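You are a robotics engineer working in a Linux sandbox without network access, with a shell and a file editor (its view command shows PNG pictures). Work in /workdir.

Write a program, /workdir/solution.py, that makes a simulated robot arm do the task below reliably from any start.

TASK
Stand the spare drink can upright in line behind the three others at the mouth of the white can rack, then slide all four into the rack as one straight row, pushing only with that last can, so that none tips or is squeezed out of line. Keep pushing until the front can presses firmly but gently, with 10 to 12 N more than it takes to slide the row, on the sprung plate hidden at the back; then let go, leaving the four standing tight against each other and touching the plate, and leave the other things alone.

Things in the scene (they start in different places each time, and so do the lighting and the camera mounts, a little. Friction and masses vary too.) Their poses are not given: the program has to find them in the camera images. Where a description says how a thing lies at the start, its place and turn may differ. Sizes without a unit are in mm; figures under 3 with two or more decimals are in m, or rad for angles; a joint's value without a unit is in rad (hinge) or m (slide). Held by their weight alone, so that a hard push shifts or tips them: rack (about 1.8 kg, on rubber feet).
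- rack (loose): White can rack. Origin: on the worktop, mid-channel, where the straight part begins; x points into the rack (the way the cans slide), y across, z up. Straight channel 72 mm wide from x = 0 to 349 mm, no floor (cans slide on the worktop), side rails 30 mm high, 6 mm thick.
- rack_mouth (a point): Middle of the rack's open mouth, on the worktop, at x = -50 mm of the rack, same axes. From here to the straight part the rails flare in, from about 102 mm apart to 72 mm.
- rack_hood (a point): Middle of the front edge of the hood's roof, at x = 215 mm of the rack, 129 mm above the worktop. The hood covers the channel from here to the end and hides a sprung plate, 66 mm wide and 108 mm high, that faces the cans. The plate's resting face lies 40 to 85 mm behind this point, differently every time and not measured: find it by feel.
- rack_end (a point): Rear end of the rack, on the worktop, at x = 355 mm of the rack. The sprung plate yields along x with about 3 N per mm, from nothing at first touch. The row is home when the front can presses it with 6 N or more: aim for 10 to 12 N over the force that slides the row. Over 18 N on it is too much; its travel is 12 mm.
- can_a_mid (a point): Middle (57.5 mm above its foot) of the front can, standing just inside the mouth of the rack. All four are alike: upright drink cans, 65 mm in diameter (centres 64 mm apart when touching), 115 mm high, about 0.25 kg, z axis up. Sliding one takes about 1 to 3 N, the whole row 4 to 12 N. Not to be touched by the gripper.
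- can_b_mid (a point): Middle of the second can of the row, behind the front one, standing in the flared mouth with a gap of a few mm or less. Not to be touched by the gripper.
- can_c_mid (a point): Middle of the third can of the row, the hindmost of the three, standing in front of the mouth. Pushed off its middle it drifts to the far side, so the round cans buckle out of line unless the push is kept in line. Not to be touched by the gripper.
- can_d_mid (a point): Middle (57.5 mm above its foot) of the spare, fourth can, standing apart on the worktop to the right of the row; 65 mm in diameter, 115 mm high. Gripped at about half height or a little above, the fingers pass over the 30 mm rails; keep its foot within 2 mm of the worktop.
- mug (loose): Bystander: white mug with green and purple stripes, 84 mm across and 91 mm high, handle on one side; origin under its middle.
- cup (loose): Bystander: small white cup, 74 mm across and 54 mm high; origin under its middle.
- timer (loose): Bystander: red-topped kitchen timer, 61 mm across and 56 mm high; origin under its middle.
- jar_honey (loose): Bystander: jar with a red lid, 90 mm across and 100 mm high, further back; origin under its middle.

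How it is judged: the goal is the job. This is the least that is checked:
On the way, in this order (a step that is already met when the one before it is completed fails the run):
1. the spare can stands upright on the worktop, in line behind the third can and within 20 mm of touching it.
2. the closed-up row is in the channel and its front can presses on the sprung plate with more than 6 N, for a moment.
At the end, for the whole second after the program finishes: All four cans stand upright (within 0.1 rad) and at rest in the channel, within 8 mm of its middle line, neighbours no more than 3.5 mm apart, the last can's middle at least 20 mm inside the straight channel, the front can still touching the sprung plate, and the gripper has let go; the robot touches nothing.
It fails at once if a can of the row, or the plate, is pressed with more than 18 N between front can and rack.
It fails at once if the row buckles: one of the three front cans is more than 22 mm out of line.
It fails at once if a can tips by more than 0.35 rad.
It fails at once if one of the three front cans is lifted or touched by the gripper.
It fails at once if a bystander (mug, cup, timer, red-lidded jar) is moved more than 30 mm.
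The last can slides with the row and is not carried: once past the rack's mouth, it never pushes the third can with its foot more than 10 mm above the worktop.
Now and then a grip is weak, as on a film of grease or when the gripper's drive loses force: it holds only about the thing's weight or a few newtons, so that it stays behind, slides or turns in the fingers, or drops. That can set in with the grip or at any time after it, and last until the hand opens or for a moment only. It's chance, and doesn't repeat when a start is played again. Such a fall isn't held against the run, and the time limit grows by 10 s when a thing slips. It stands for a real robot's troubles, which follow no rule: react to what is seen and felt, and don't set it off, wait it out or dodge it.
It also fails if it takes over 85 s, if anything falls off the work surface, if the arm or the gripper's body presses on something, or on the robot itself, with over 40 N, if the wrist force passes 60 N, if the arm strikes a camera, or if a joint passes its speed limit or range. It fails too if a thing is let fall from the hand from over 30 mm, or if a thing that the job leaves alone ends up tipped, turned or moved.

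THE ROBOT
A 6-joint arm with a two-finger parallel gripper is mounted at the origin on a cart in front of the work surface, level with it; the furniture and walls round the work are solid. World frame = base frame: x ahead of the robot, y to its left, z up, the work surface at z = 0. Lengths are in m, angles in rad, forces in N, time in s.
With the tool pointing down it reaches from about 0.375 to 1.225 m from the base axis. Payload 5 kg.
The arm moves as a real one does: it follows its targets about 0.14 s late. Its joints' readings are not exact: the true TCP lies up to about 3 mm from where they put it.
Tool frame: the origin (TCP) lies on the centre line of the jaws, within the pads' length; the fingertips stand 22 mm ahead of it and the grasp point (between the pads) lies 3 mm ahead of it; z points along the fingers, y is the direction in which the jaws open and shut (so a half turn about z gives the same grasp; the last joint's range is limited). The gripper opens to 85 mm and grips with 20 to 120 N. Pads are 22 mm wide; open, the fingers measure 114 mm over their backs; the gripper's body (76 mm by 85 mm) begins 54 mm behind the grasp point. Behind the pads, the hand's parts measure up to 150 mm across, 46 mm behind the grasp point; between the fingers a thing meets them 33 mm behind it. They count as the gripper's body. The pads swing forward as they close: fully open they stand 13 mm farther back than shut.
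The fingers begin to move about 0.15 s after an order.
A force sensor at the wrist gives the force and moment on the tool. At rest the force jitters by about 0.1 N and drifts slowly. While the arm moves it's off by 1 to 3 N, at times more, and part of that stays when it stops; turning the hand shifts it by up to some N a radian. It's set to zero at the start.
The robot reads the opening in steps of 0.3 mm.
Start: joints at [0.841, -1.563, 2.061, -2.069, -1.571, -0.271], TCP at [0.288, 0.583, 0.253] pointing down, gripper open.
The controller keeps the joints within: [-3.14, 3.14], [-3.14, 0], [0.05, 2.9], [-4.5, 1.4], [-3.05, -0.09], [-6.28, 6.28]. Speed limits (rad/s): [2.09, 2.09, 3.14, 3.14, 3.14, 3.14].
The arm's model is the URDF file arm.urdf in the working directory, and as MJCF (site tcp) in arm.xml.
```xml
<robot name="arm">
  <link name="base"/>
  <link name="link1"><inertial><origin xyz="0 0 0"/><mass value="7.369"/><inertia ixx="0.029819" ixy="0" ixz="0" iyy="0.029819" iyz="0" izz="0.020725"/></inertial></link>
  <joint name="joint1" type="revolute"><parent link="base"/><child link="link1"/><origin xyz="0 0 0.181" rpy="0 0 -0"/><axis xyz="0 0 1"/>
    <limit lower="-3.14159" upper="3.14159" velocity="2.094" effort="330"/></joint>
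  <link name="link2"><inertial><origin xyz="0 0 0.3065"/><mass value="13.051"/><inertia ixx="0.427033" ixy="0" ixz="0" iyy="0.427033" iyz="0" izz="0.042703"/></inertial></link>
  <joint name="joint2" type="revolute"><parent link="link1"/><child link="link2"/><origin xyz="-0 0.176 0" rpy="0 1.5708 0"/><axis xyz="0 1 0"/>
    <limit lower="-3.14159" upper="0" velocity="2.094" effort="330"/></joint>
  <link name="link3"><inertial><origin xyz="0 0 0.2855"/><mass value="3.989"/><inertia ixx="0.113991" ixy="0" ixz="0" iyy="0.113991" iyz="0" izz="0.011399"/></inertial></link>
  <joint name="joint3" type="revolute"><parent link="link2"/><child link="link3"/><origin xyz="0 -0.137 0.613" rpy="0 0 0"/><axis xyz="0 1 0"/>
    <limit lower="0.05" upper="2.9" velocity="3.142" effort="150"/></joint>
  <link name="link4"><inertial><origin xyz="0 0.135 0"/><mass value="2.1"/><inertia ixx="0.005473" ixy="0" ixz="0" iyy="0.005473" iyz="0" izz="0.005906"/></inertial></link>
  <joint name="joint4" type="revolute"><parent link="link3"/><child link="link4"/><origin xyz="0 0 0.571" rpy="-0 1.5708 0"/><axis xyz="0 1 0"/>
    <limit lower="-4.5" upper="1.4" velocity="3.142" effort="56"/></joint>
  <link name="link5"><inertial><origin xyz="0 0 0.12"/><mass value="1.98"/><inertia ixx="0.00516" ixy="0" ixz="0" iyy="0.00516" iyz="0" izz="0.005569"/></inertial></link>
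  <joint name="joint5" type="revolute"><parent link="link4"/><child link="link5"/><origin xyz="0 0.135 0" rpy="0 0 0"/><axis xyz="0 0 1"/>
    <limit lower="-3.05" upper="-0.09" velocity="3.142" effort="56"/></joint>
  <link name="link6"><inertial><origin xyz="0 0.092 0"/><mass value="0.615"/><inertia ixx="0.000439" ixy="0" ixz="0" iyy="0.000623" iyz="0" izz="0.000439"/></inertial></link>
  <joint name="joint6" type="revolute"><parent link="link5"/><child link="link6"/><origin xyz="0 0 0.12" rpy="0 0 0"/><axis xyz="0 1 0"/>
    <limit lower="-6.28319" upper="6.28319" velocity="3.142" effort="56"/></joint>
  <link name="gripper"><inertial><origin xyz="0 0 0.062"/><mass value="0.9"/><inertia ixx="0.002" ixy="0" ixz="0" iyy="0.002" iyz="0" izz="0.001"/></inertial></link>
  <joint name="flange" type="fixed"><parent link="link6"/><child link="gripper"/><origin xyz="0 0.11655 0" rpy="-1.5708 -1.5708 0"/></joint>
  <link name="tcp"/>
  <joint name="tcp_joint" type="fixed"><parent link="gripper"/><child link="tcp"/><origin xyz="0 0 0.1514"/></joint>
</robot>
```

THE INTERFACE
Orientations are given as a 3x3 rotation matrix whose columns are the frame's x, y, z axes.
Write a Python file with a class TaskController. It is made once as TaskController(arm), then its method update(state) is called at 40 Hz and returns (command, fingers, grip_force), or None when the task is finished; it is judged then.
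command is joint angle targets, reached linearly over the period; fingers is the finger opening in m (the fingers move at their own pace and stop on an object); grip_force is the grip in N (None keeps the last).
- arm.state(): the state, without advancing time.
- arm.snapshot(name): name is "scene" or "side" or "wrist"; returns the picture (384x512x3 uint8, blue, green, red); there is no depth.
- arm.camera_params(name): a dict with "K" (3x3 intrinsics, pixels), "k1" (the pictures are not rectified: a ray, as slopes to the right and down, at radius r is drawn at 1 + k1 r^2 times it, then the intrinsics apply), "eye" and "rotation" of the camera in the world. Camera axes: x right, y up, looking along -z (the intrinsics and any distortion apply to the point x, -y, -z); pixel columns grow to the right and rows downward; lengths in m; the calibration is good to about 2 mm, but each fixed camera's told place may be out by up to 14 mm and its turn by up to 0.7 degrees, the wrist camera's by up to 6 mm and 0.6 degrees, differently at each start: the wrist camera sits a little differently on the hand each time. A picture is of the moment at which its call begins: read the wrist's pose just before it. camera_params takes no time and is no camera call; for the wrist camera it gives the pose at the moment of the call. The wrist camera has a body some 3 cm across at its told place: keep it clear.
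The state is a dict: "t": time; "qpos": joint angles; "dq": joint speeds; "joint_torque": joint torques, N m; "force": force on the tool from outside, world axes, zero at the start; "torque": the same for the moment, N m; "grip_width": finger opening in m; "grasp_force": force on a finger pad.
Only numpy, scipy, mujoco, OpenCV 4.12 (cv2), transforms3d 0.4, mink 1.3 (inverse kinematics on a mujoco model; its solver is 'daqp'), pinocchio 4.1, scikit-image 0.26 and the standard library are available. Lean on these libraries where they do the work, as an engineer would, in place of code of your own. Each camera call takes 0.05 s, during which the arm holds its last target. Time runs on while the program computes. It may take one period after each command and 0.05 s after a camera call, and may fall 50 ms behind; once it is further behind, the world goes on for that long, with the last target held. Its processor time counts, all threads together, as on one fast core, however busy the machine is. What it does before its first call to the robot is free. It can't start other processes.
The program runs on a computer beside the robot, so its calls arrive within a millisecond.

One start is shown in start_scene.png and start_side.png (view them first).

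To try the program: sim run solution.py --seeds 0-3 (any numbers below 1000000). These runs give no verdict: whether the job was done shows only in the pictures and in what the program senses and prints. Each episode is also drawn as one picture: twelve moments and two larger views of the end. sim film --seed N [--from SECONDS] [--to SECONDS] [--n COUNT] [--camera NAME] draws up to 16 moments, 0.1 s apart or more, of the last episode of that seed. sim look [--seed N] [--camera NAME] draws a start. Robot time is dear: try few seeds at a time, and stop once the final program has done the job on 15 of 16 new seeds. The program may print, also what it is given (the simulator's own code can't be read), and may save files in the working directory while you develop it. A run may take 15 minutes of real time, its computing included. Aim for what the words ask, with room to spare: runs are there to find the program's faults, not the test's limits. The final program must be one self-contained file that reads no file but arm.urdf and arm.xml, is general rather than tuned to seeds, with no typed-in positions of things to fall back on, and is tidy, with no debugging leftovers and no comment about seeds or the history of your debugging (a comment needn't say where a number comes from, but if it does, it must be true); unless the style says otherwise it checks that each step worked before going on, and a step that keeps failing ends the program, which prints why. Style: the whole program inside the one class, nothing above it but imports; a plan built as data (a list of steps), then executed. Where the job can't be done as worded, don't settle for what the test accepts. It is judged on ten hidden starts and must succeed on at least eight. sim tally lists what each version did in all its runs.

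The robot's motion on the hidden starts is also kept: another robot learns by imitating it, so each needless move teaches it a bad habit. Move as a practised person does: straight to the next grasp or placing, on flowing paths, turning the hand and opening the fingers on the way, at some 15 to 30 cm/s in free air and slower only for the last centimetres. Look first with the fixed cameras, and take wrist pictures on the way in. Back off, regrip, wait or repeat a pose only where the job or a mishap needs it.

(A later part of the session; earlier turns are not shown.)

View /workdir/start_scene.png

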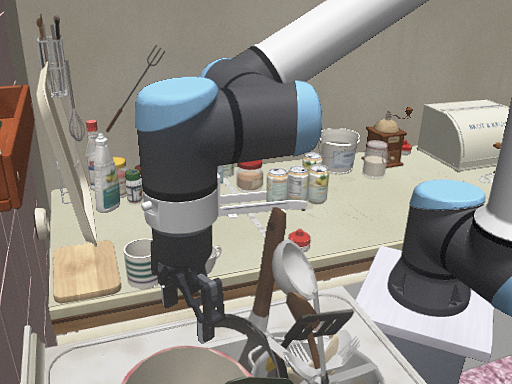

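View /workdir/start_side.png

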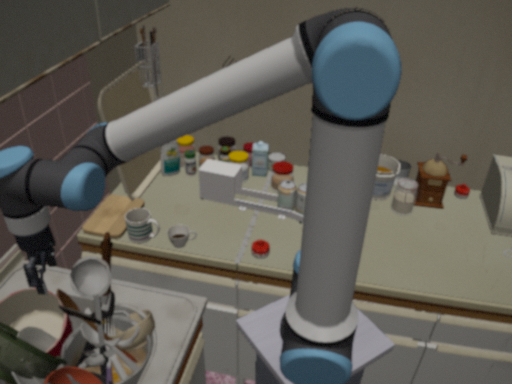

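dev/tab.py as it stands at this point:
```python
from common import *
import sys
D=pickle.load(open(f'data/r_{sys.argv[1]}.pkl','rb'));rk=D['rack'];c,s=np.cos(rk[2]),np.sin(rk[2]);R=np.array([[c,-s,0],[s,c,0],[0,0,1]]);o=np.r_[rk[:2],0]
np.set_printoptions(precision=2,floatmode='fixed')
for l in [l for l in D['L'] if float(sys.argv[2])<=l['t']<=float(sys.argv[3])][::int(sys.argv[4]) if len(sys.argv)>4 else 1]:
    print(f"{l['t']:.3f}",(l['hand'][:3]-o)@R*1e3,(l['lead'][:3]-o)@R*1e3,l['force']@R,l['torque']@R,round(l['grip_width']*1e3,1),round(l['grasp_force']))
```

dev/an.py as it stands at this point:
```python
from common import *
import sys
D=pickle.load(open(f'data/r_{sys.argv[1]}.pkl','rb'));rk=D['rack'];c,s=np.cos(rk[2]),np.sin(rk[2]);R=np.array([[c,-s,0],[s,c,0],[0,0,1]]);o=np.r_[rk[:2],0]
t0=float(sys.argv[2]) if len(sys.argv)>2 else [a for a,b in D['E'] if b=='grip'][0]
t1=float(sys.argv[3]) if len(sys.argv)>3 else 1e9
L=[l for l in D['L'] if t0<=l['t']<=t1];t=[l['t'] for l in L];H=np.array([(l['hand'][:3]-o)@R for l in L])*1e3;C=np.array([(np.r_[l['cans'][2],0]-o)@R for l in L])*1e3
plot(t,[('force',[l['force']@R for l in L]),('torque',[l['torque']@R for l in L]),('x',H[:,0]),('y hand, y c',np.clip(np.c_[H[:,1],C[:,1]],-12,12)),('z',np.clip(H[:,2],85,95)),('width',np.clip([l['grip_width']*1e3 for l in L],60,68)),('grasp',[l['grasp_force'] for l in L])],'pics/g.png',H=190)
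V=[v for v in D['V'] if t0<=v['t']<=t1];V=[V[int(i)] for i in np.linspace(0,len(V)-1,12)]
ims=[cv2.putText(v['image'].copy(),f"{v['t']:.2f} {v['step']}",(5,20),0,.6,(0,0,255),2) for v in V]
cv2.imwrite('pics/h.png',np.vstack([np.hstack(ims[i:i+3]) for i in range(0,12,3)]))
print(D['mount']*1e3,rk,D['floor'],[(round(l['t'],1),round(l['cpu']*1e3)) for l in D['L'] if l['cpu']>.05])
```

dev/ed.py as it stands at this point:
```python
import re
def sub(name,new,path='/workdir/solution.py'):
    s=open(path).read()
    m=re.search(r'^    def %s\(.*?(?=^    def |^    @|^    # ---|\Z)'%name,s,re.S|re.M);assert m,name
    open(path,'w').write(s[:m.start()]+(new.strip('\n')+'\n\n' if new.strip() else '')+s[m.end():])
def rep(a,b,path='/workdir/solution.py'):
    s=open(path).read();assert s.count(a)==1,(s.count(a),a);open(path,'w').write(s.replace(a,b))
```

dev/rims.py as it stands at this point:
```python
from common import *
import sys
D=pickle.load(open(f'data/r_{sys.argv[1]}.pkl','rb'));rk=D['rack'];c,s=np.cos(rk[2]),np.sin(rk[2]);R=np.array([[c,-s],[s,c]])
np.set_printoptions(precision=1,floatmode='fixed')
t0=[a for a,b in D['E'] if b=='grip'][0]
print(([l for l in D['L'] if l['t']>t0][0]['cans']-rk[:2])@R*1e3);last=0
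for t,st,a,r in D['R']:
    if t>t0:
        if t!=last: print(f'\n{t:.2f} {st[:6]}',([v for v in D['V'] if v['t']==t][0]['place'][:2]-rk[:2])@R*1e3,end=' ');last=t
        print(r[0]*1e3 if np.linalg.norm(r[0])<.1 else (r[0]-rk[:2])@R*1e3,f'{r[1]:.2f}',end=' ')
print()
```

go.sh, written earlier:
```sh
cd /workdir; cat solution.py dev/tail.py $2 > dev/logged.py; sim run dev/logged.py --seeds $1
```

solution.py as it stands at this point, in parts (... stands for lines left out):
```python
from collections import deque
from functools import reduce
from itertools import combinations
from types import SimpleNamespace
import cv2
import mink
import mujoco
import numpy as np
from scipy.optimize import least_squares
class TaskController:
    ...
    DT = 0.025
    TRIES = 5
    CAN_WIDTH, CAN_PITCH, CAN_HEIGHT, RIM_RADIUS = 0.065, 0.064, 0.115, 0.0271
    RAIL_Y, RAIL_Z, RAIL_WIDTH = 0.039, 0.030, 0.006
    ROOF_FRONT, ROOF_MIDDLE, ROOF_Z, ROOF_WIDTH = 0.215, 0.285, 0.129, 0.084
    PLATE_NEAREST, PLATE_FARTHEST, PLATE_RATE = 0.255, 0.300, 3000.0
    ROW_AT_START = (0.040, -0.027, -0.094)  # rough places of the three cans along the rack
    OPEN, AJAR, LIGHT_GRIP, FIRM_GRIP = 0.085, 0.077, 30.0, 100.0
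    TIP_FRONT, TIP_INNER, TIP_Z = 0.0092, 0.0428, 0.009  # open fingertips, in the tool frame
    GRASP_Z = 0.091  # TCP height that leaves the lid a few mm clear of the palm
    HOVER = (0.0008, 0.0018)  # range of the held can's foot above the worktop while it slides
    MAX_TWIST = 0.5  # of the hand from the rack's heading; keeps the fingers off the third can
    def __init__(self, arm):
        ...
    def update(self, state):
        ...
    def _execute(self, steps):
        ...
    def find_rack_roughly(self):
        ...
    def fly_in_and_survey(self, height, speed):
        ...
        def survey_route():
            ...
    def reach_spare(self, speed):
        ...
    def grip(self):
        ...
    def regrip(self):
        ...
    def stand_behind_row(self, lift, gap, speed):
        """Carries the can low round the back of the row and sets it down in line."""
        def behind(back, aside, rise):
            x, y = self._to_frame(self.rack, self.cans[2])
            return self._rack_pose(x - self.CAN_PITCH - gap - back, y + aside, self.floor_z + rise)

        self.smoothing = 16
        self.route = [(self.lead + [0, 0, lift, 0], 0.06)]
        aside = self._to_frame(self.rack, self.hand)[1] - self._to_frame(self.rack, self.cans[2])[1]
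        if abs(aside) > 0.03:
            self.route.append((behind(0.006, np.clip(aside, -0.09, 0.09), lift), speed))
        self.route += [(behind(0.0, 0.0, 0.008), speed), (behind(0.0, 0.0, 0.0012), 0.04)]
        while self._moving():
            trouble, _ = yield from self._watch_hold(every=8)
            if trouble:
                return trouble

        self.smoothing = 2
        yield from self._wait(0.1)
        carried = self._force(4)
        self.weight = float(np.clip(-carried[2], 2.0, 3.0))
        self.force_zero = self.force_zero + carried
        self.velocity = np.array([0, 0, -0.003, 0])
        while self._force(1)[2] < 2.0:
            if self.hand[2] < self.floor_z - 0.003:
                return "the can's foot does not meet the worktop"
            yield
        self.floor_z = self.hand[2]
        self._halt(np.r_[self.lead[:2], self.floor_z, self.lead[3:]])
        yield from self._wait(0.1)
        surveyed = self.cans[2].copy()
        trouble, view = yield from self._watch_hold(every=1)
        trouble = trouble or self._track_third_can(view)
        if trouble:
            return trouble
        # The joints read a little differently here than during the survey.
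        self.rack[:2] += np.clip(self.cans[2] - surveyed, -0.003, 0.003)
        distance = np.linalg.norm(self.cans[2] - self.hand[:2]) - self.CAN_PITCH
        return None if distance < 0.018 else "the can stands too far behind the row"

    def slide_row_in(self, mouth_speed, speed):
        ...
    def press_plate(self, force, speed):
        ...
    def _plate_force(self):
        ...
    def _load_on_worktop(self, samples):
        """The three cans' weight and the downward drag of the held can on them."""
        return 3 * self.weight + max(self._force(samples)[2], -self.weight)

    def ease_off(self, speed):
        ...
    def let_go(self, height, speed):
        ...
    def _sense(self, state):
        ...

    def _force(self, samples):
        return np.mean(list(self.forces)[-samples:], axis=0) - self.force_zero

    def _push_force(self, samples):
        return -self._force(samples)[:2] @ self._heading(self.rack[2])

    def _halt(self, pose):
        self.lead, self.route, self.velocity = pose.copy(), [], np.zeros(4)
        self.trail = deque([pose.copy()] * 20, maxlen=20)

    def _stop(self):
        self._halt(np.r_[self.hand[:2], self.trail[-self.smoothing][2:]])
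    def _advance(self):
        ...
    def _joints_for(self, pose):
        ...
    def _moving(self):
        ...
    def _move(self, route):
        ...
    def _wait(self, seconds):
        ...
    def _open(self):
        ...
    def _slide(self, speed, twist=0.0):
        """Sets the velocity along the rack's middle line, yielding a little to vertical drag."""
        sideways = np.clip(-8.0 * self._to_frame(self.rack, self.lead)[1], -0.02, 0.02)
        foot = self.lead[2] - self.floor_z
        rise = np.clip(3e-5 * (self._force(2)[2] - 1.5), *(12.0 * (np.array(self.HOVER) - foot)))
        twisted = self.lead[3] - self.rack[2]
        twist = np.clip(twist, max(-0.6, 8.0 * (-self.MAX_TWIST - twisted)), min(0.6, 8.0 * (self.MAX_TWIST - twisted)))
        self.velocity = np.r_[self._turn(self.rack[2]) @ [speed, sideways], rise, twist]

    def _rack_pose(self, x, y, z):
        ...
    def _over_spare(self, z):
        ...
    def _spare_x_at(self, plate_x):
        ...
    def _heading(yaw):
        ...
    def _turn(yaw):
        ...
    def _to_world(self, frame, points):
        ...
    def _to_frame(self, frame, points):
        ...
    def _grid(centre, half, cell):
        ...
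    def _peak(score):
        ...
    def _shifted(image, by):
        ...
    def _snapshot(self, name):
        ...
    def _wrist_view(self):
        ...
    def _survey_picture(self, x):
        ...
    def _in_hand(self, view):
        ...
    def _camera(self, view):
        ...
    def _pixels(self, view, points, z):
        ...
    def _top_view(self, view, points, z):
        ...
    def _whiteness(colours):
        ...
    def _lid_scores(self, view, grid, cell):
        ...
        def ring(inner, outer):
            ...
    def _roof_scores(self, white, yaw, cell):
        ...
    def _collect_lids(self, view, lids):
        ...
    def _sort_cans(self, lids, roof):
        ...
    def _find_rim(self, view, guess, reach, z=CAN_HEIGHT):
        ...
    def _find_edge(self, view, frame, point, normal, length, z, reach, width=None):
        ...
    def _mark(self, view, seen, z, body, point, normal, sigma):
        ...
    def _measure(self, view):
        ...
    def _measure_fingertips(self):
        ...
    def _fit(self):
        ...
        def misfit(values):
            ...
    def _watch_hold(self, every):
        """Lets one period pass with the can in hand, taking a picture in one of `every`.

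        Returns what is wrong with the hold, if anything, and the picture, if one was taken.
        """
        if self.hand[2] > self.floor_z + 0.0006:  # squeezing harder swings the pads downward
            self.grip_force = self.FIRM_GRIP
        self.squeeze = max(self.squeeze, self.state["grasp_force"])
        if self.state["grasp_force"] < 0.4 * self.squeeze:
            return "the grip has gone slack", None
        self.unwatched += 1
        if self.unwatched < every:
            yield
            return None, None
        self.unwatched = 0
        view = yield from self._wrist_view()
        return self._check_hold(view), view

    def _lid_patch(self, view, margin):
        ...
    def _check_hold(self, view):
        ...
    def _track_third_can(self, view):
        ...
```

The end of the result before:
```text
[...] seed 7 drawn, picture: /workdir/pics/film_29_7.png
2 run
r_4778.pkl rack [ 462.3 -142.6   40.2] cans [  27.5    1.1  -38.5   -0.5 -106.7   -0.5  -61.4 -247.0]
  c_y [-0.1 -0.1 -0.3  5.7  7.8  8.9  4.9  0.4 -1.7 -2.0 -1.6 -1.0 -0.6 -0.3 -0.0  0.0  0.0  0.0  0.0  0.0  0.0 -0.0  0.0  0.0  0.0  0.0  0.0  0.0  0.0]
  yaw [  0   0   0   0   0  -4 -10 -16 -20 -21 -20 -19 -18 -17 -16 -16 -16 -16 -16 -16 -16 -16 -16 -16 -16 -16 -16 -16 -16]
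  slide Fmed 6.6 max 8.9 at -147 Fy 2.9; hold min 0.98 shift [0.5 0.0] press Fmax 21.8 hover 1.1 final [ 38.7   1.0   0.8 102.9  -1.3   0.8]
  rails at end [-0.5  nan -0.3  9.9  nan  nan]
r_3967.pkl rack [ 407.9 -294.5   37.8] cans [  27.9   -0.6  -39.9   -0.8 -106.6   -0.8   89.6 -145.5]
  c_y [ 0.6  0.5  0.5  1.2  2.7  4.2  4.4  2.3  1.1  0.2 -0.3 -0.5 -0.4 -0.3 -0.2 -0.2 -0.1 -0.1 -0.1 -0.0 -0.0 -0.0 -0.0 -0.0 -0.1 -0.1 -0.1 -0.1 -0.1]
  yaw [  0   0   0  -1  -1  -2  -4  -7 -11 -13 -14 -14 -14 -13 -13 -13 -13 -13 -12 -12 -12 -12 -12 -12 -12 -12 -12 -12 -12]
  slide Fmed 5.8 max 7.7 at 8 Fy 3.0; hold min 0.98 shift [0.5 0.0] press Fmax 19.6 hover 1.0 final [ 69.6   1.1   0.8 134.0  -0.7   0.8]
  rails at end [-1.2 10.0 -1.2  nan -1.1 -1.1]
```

```bash
cd /workdir; python dev/tab.py 3967 8.0 8.8 6; sed -i 's/+.0016/+.0029/' dev/inject.py; bash dev/go.sh 2 dev/inject.py 2>&1; python dev/sm.py 1; python dev/an.py 3967
```

View /workdir/pics/g.png

```text
8.000 [  26.72 -132.97  102.90] [ -28.06 -122.11  103.12] [-0.06  0.11 -1.38] [-0.02 -0.02  0.01] 62.2 109
8.200 [  -4.60 -126.74  102.93] [ -59.44 -115.87  103.15] [-0.08 -0.77 -2.07] [-0.02 -0.05  0.00] 62.2 109
8.400 [ -36.34 -120.48  102.99] [ -90.83 -109.64  103.19] [ 1.38 -0.64 -2.76] [-0.03 -0.13  0.01] 63.9 42
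8.550 [ -67.97 -114.18  103.02] [-122.22 -103.40  103.22] [ 1.22 -0.35 -3.09] [-0.02 -0.01  0.01] 63.9 42
8.750 [ -90.90 -109.58  103.02] [-145.75  -98.72  103.24] [ 0.98 -0.92 -3.79] [-0.01 -0.03 -0.00] 63.9 42
seed 2: ran (29.57 s, 0.22 s of it while the program computed)
  peaks (forces smoothed over 0.04 s; joint_speed as a share of its limit): {'wrist_N': 13.74, 'joint_speed': 0.26}
  printed:
    inject 8.17
    22.3 s, press_plate: the can has slipped in the fingers
    Pressed the plate with 10.5 N, 3.3 mm past the first touch.
    The row is home.
    key 3967 [(0.0, 'find_rack_roughly'), (0.3, 'fly_in_and_survey'), (4.3, 'reach_spare'), (6.8, 'grip'), (7.2, 'stand_behind_row'), (11.3, 'slide_row_in'), (17.1, 'press_plate'), (22.3, 'regrip'), (24.0, 'press_plate'), (26.3, 'ease_off'), (26.7, 'let_go')]
seed 2 drawn, picture: /workdir/pics/film_30_2.png
1 run
r_3967.pkl rack [ 407.9 -294.5   37.8] cans [  27.9   -0.6  -39.9   -0.8 -106.7   -0.8   89.6 -145.5]
  c_y [ 0.6  0.5  0.5  1.1  2.9  4.5  4.6  2.4  1.2  0.2 -0.6 -0.8 -0.6 -0.2 -0.1  0.0 -0.0  0.0 -0.0 -0.0 -0.0 -0.0 -0.0 -0.0 -0.0 -0.0 -0.1 -0.1 -0.1]
  yaw [  0   0   0  -1  -1  -2  -4  -7 -11 -13 -14 -15 -14 -14 -13 -13 -13 -13 -13 -13 -13 -13 -13 -13 -13 -13 -13 -13 -13]
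  slide Fmed 5.6 max 7.5 at -1 Fy 2.0; hold min 0.97 shift [5.0 0.0] press Fmax 14.1 hover 0.6 final [ 69.9   0.8   0.8 134.0  -2.3   0.8]
  rails at end [-1.2  1.7 -1.2 -0.7 -1.2 -1.2]
[  5.5425  -2.2504  -0.6616   6.7174  -1.1325 -15.86  ] [ 0.4079 -0.2945  0.6604] 0.09122841600074613 [(0.0, 418), (4.3, 79), (4.3, 61), (5.2, 82), (7.6, 54), (8.1, 57), (8.9, 59), (9.9, 60), (11.2, 71), (11.4, 77), (11.8, 75), (12.0, 69), (12.4, 83), (12.6, 62), (12.8, 57), (13.0, 51), (13.2, 52), (13.4, 74), (13.6, 53), (13.8, 72), (14.2, 73), (14.4, 74), (14.6, 62), (14.8, 66), (15.0, 75), (15.4, 79), (15.6, 59), (15.8, 75), (16.0, 53), (16.2, 70), (16.4, 68), (16.8, 60), (17.0, 50), (17.4, 54), (19.1, 58), (19.8, 58), (20.5, 53), (20.9, 55), (21.6, 56), (24.7, 62), (25.0, 59), (25.7, 62), (26.1, 58)]
```

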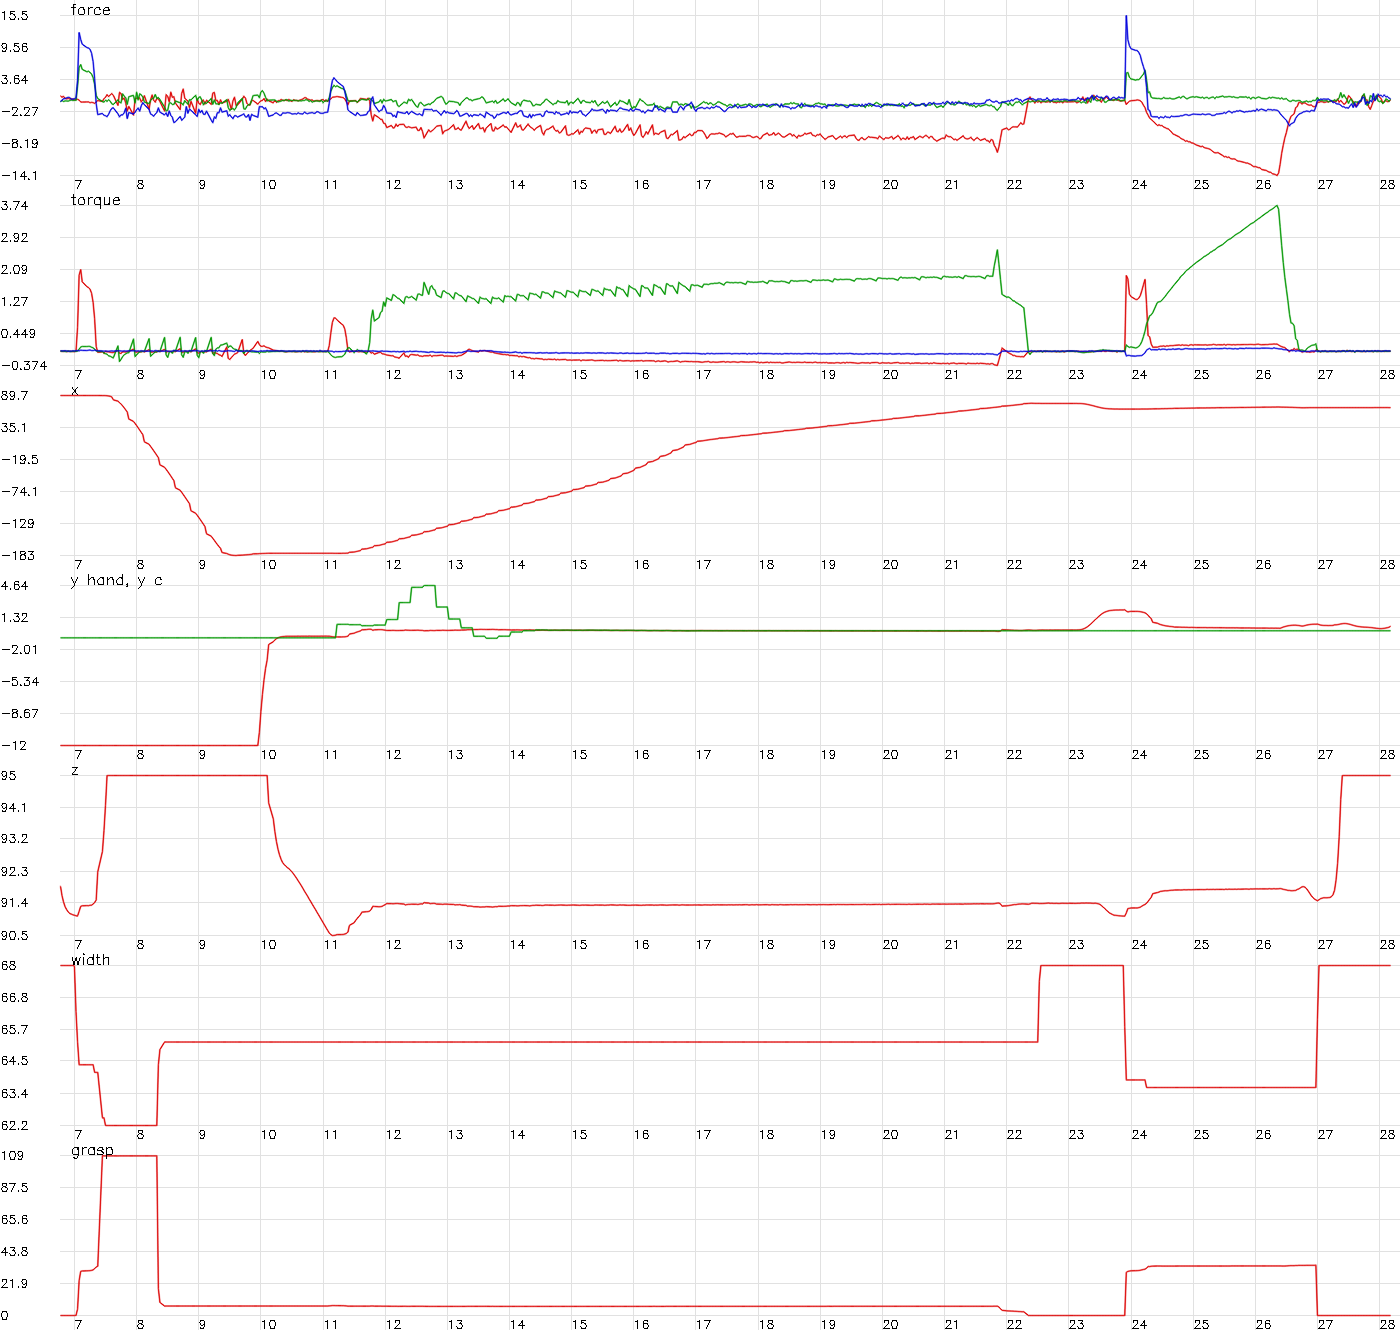

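```bash
cd /workdir; cat > dev/e8.py <<'E'
from ed import *
rep('''        carried = self._force(4)
        self.weight = float(np.clip(-carried[2], 2.0, 3.0))
        self.force_zero = self.force_zero + carried
''','''        self.weight = np.clip(-self._force(4)[2], 2.0, 3.0)
        self.force_zero = self.force_zero + self._force(4) + [0, 0, self.weight]
''')
rep('while self._force(1)[2] < 2.0:','while self._support(1) < 2.0:')
rep('max(self._force(samples)[2], -self.weight)','max(self._support(samples), -self.weight)')
rep('(self._force(2)[2] - 1.5)','(self._support(2) - 1.5)')
rep('self.floor_z + 0.0006:','self.floor_z + 0.0003:')
rep('''    def _halt(''','''    def _support(self, samples):
        """The upward force on the held can from what it touches."""
        return self._force(samples)[2] + self.weight

    def _halt(''')
E
cd dev; python e8.py; cd ..; sed -i 's/+.0029/+.0034/' dev/inject.py; bash dev/go.sh 2,4 dev/inject.py 2>&1; python dev/sm.py 2; python dev/an.py 3967
```

View /workdir/pics/g.png

```text
seed 2: ran (36.08 s, 0.21 s of it while the program computed)
  peaks (forces smoothed over 0.04 s; joint_speed as a share of its limit): {'wrist_N': 17.24, 'joint_speed': 0.26}
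  printed:
    inject 8.11
    8.6 s, stand_behind_row: the can has slipped in the fingers
    inject 15.43
    15.8 s, slide_row_in: the can has slipped in the fingers
    inject 20.48
    20.9 s, slide_row_in: the can has slipped in the fingers
    inject 28.06
    28.5 s, press_plate: the can has slipped in the fingers
    Pressed the plate with 10.6 N, 3.7 mm past the first touch.
    The row is home.
    key 3967 [(0.0, 'find_rack_roughly'), (0.2, 'fly_in_and_survey'), (4.2, 'reach_spare'), (6.7, 'grip'), (7.1, 'stand_behind_row'), (8.6, 'regrip'), (10.5, 'stand_behind_row'), (13.4, 'slide_row_in'), (15.8, 'regrip'), (17.5, 'slide_row_in'), (20.9, 'regrip'), (22.5, 'slide_row_in'), (23.3, 'press_plate'), (28.5, 'regrip'), (30.0, 'press_plate'), (32.5, 'ease_off'), (33.1, 'let_go')]
seed 4: ran (42.14 s, 0.19 s of it while the program computed)
  peaks (forces smoothed over 0.04 s; joint_speed as a share of its limit): {'wrist_N': 17.62, 'joint_speed': 0.23}
  printed:
    8.6 s, stand_behind_row: the grip has gone slack
    inject 10.97
    11.4 s, stand_behind_row: the can has slipped in the fingers
    13.7 s, stand_behind_row: the can has slipped in the fingers
    inject 19.27
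    19.7 s, slide_row_in: the can has slipped in the fingers
    inject 26.00
    26.4 s, slide_row_in: the can has slipped in the fingers
    inject 34.33
    34.7 s, press_plate: the can has slipped in the fingers
    Pressed the plate with 10.5 N, 3.4 mm past the first touch.
    The row is home.
    key 2240 [(0.0, 'find_rack_roughly'), (0.2, 'fly_in_and_survey'), (5.5, 'reach_spare'), (7.9, 'grip'), (8.3, 'stand_behind_row'), (8.6, 'regrip'), (9.9, 'stand_behind_row'), (11.4, 'regrip'), (13.2, 'stand_behind_row'), (13.7, 'regrip'), (15.3, 'stand_behind_row'), (17.3, 'slide_row_in'), (19.7, 'regrip'), (23.0, 'slide_row_in'), (26.4, 'regrip'), (29.7, 'slide_row_in'), (30.5, 'press_plate'), (34.7, 'regrip'), (36.2, 'press_plate'), (38.6, 'ease_off'), (39.1, 'let_go')]
seed 2 drawn, picture: /workdir/pics/film_32_2.png
seed 4 drawn, picture: /workdir/pics/film_32_4.png
2 run
r_3967.pkl rack [ 407.9 -294.5   37.8] cans [  27.9   -0.6  -39.9   -0.8 -106.6   -0.8   89.6 -145.5]
  c_y [ 0.5  0.5  0.6  1.4  2.7  4.2  3.9  2.1  0.4 -0.6 -0.9 -0.6 -0.5 -0.2 -0.0  0.1  0.1  0.1  0.0 -0.0 -0.0 -0.0 -0.0 -0.0 -0.0 -0.1 -0.1  0.1  0.2  0.3  0.3]
  yaw [  0   0   0  -1  -1  -2  -4  -7 -10 -12 -13 -12   0   1   1   2   2   2   2   2   2   2   2   2   2   2   2   2   2   0   0   0   0]
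  slide Fmed 4.0 max 10.5 at -23 Fy 4.2; hold min 0.01 shift [5.0 4.5] press Fmax 17.7 hover 0.9 final [ 69.0   0.0   0.8 133.3  -0.5   0.8]
  rails at end [-1.1  0.4 -1.2  nan -1.2 -1.0]
r_2240.pkl rack [ 483.0 -224.4   37.5] cans [  29.5   -1.5  -37.0   -0.9 -104.8    0.1 -149.1 -234.8]
  c_y [ 1.5  1.4  1.4  1.2  1.2  1.5  2.3  1.4 -0.1 -0.6 -0.7 -0.8 -0.6 -0.4 -0.3 -0.2 -0.1 -0.1 -0.0 -0.0 -0.0 -0.0 -0.0 -0.1 -0.2 -0.2 -0.2 -0.1 -0.1 -0.1 -0.1]
  yaw [ 0  0 -1 -2 -3 -4 -5 -6 -8 -9 -9 -9  0  1  1  2  2  2  2  3  3  3  3  3  3  3  3  3  3  0  0  0  0]
  slide Fmed 0.2 max 9.9 at -3 Fy 8.1; hold min 0.38 shift [5.0 2.5] press Fmax 17.7 hover 1.0 final [ 57.5  -0.3   0.8 122.2  -1.3   0.7]
  rails at end [-1.0  0.1 -1.0 -5.1 -0.9 -0.9]
[  5.5343  -2.2632  -0.664    6.6392  -1.0668 -15.8403] [ 0.4079 -0.2945  0.6604] 0.09122386446299893 [(0.0, 476), (4.0, 62), (4.2, 71), (4.2, 51), (4.3, 53), (5.0, 101), (5.1, 68), (7.5, 57), (8.0, 54), (8.3, 53), (8.5, 56), (10.9, 57), (11.7, 58), (11.9, 55), (12.2, 55), (12.7, 63), (13.4, 79), (13.6, 57), (13.8, 70), (14.0, 55), (14.2, 57), (14.4, 75), (14.6, 78), (14.8, 69), (15.0, 52), (15.2, 54), (15.4, 64), (15.6, 52), (18.4, 71), (19.0, 58), (19.2, 70), (19.4, 53), (19.6, 76), (19.8, 78), (20.0, 57), (20.8, 50), (22.6, 72), (22.8, 64), (23.2, 51), (25.3, 51), (25.7, 62), (26.4, 68), (27.8, 58), (30.7, 59), (31.0, 64), (31.7, 55), (32.1, 55), (32.4, 58)]
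```

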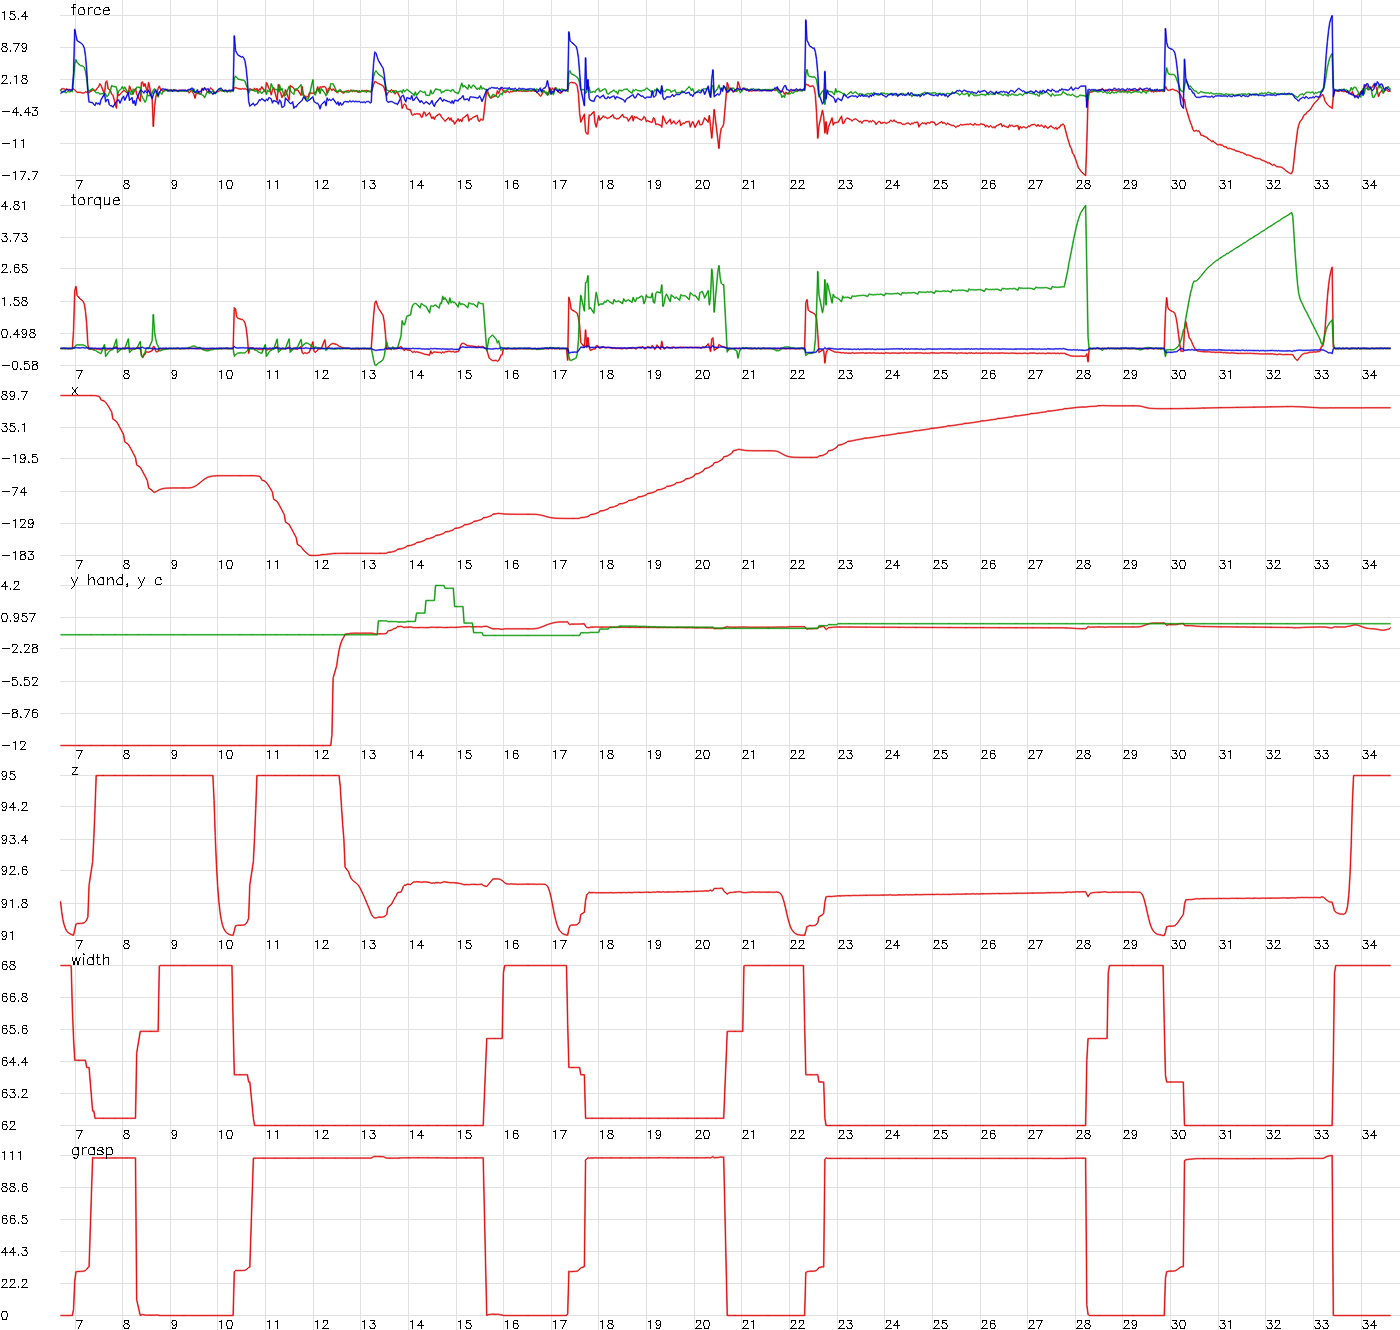

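```bash
cd /workdir; python dev/tab.py 2240 8.15 8.7 2;echo; python dev/tab.py 2240 13.0 13.9 2; python dev/rims.py 2240 | grep -B1 regrip;python dev/rims.py 3967 | grep regrip
```

```text
8.150 [-149.13 -234.77   91.03] [-149.13 -234.78   91.00] [ 0.38  0.29 -0.11] [-0.01 -0.03  0.00] 68.0 0
8.200 [-149.13 -234.73   91.01] [-149.13 -234.78   91.00] [0.50 3.96 7.52] [ 1.14 -0.02  0.01] 65.2 9
8.250 [-149.14 -234.84   91.28] [-149.13 -234.78   91.00] [ 0.77  7.06 10.32] [ 2.13 -0.04 -0.00] 64.7 30
8.350 [-149.12 -234.79   91.29] [-149.13 -234.78   95.50] [0.56 6.17 9.12] [ 1.83 -0.02  0.00] 64.7 31
8.400 [-149.12 -234.79   91.29] [-149.13 -234.78   98.50] [0.63 6.11 8.85] [ 1.76 -0.03 -0.00] 64.7 31
8.450 [-149.11 -234.76   91.23] [-149.13 -234.78  101.50] [0.79 2.02 1.66] [ 0.44 -0.11  0.01] 64.4 33
8.500 [-149.11 -234.69   91.32] [-150.99 -227.00  103.02] [ 0.09  1.31 -1.64] [ 0.21 -0.00  0.00] 64.4 32
8.600 [-149.14 -234.64   92.95] [-149.12 -234.62   91.00] [-0.55  0.26 -0.94] [0.05 0.09 0.01] 63.6 7
8.650 [-149.13 -234.80   93.49] [-149.12 -234.62   91.00] [0.38 0.89 1.93] [ 0.33 -0.04 -0.00] 63.6 10
8.700 [-149.13 -234.77   92.75] [-149.12 -234.62   91.00] [0.39 1.35 1.60] [ 0.35 -0.01  0.00] 63.3 17

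13.000 [-177.96  -91.56   91.02] [-177.96  -91.57   91.00] [0.18 0.16 0.21] [-0.01 -0.02  0.00] 72.9 0
13.050 [-177.96  -91.61   91.04] [-177.96  -91.57   91.00] [0.23 0.52 0.50] [-0.01 -0.02 -0.01] 65.8 0
13.100 [-178.02  -91.87   91.26] [-177.96  -91.57   91.00] [0.36 1.79 6.40] [ 0.69 -0.04  0.00] 63.3 32
13.150 [-178.01  -91.82   91.26] [-177.96  -91.57   94.00] [0.31 0.88 5.43] [ 0.42 -0.06 -0.01] 63.3 32
13.250 [-178.01  -91.82   91.26] [-177.96  -91.57   97.00] [0.43 0.84 5.31] [ 0.37 -0.06 -0.01] 63.3 32
13.300 [-178.01  -91.83   91.27] [-177.96  -91.57  100.00] [-0.02  0.07  1.25] [-0.30  0.06 -0.00] 63.1 33
13.350 [-178.00  -91.75   91.31] [-177.96  -91.57  103.00] [-0.04 -0.18 -1.21] [-0.28  0.00 -0.01] 63.1 33
13.400 [-177.95  -91.37   92.28] [-183.23  -81.91  102.90] [ 0.20  0.60 -2.36] [ 0.00 -0.01 -0.00] 63.3 21
13.500 [-178.03  -91.41   93.52] [-182.70  -73.94  102.54] [ 0.04  0.19 -2.21] [-0.09 -0.03 -0.00] 63.3 17
13.550 [-178.23  -91.26   95.14] [-182.17  -65.96  102.19] [ 0.65 -0.65 -1.94] [-0.21 -0.10  0.01] 63.3 16
13.600 [-178.72  -90.95   97.26] [-181.64  -57.99  101.83] [ 0.33 -0.18 -2.75] [-0.11 -0.06  0.00] 61.4 110
13.650 [-180.45  -86.90  100.53] [-180.45  -86.90   98.50] [ 0.26 -0.14 -2.76] [-0.13 -0.04  0.01] 61.4 110
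13.750 [-181.15  -83.75  101.36] [-180.45  -86.90   98.50] [-1.48  3.24 -0.78] [0.58 0.17 0.00] 61.4 110
13.800 [-180.97  -83.62  100.66] [-180.45  -86.90   98.50] [ 0.14  0.61 -2.77] [ 0.12 -0.03  0.01] 61.4 110
13.850 [-180.80  -84.80   99.74] [-180.45  -86.90   98.50] [ 0.33 -0.36 -2.84] [-0.06 -0.02 -0.00] 61.4 110
13.900 [-180.65  -85.72   99.12] [-180.45  -86.90   98.50] [ 0.56  0.16 -0.13] [-0.04 -0.03 -0.00] 67.4 0
8.57 stand_ [-149.1 -234.6] [0.5 0.0] 0.96 
9.28 regrip [-149.1 -234.6] [-149.4 -233.9] 0.53 
--
11.45 stand_ [-182.3  -89.1] [5.0 2.5] 0.53 
12.15 regrip [-182.6  -81.5] [-178.0  -91.6] 0.76 
--
13.70 stand_ [-179.5  -89.6] [ 3.0 -1.5] 0.92 
14.43 regrip [-180.4  -86.9] [-180.3  -85.3] 0.61 
--
19.68 slide_ [-112.6   -0.1] [-5.0 -1.0] 0.87 
20.38 regrip [-111.0   -0.1] [-119.3    0.3] 0.35 
21.27 regrip [-111.0   -0.3] [-118.7   -0.2] 0.74 
--
26.40 slide_ [-5.2  0.0] [-5.0  1.0] 0.38 
27.10 regrip [-2.5 -0.0] [-16.1   0.3] 0.39 
28.00 regrip [-2.5 -0.1] [-15.3  -0.0] 0.73 
--
34.67 press_ [60.0 -0.0] [-3.0  0.0] 0.96 
35.38 regrip [60.2 -0.0] [55.4  0.4] 0.52 
9.28 regrip [ -68.0 -114.4] [ -47.1 -118.7] 0.79 
16.51 regrip [-112.9   -0.2] [-120.0    0.5] 0.51 
21.56 regrip [-4.6 -0.0] [-15.9   0.0] 0.47 
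29.21 regrip [72.0  0.0] [67.2  0.4] 0.56
```

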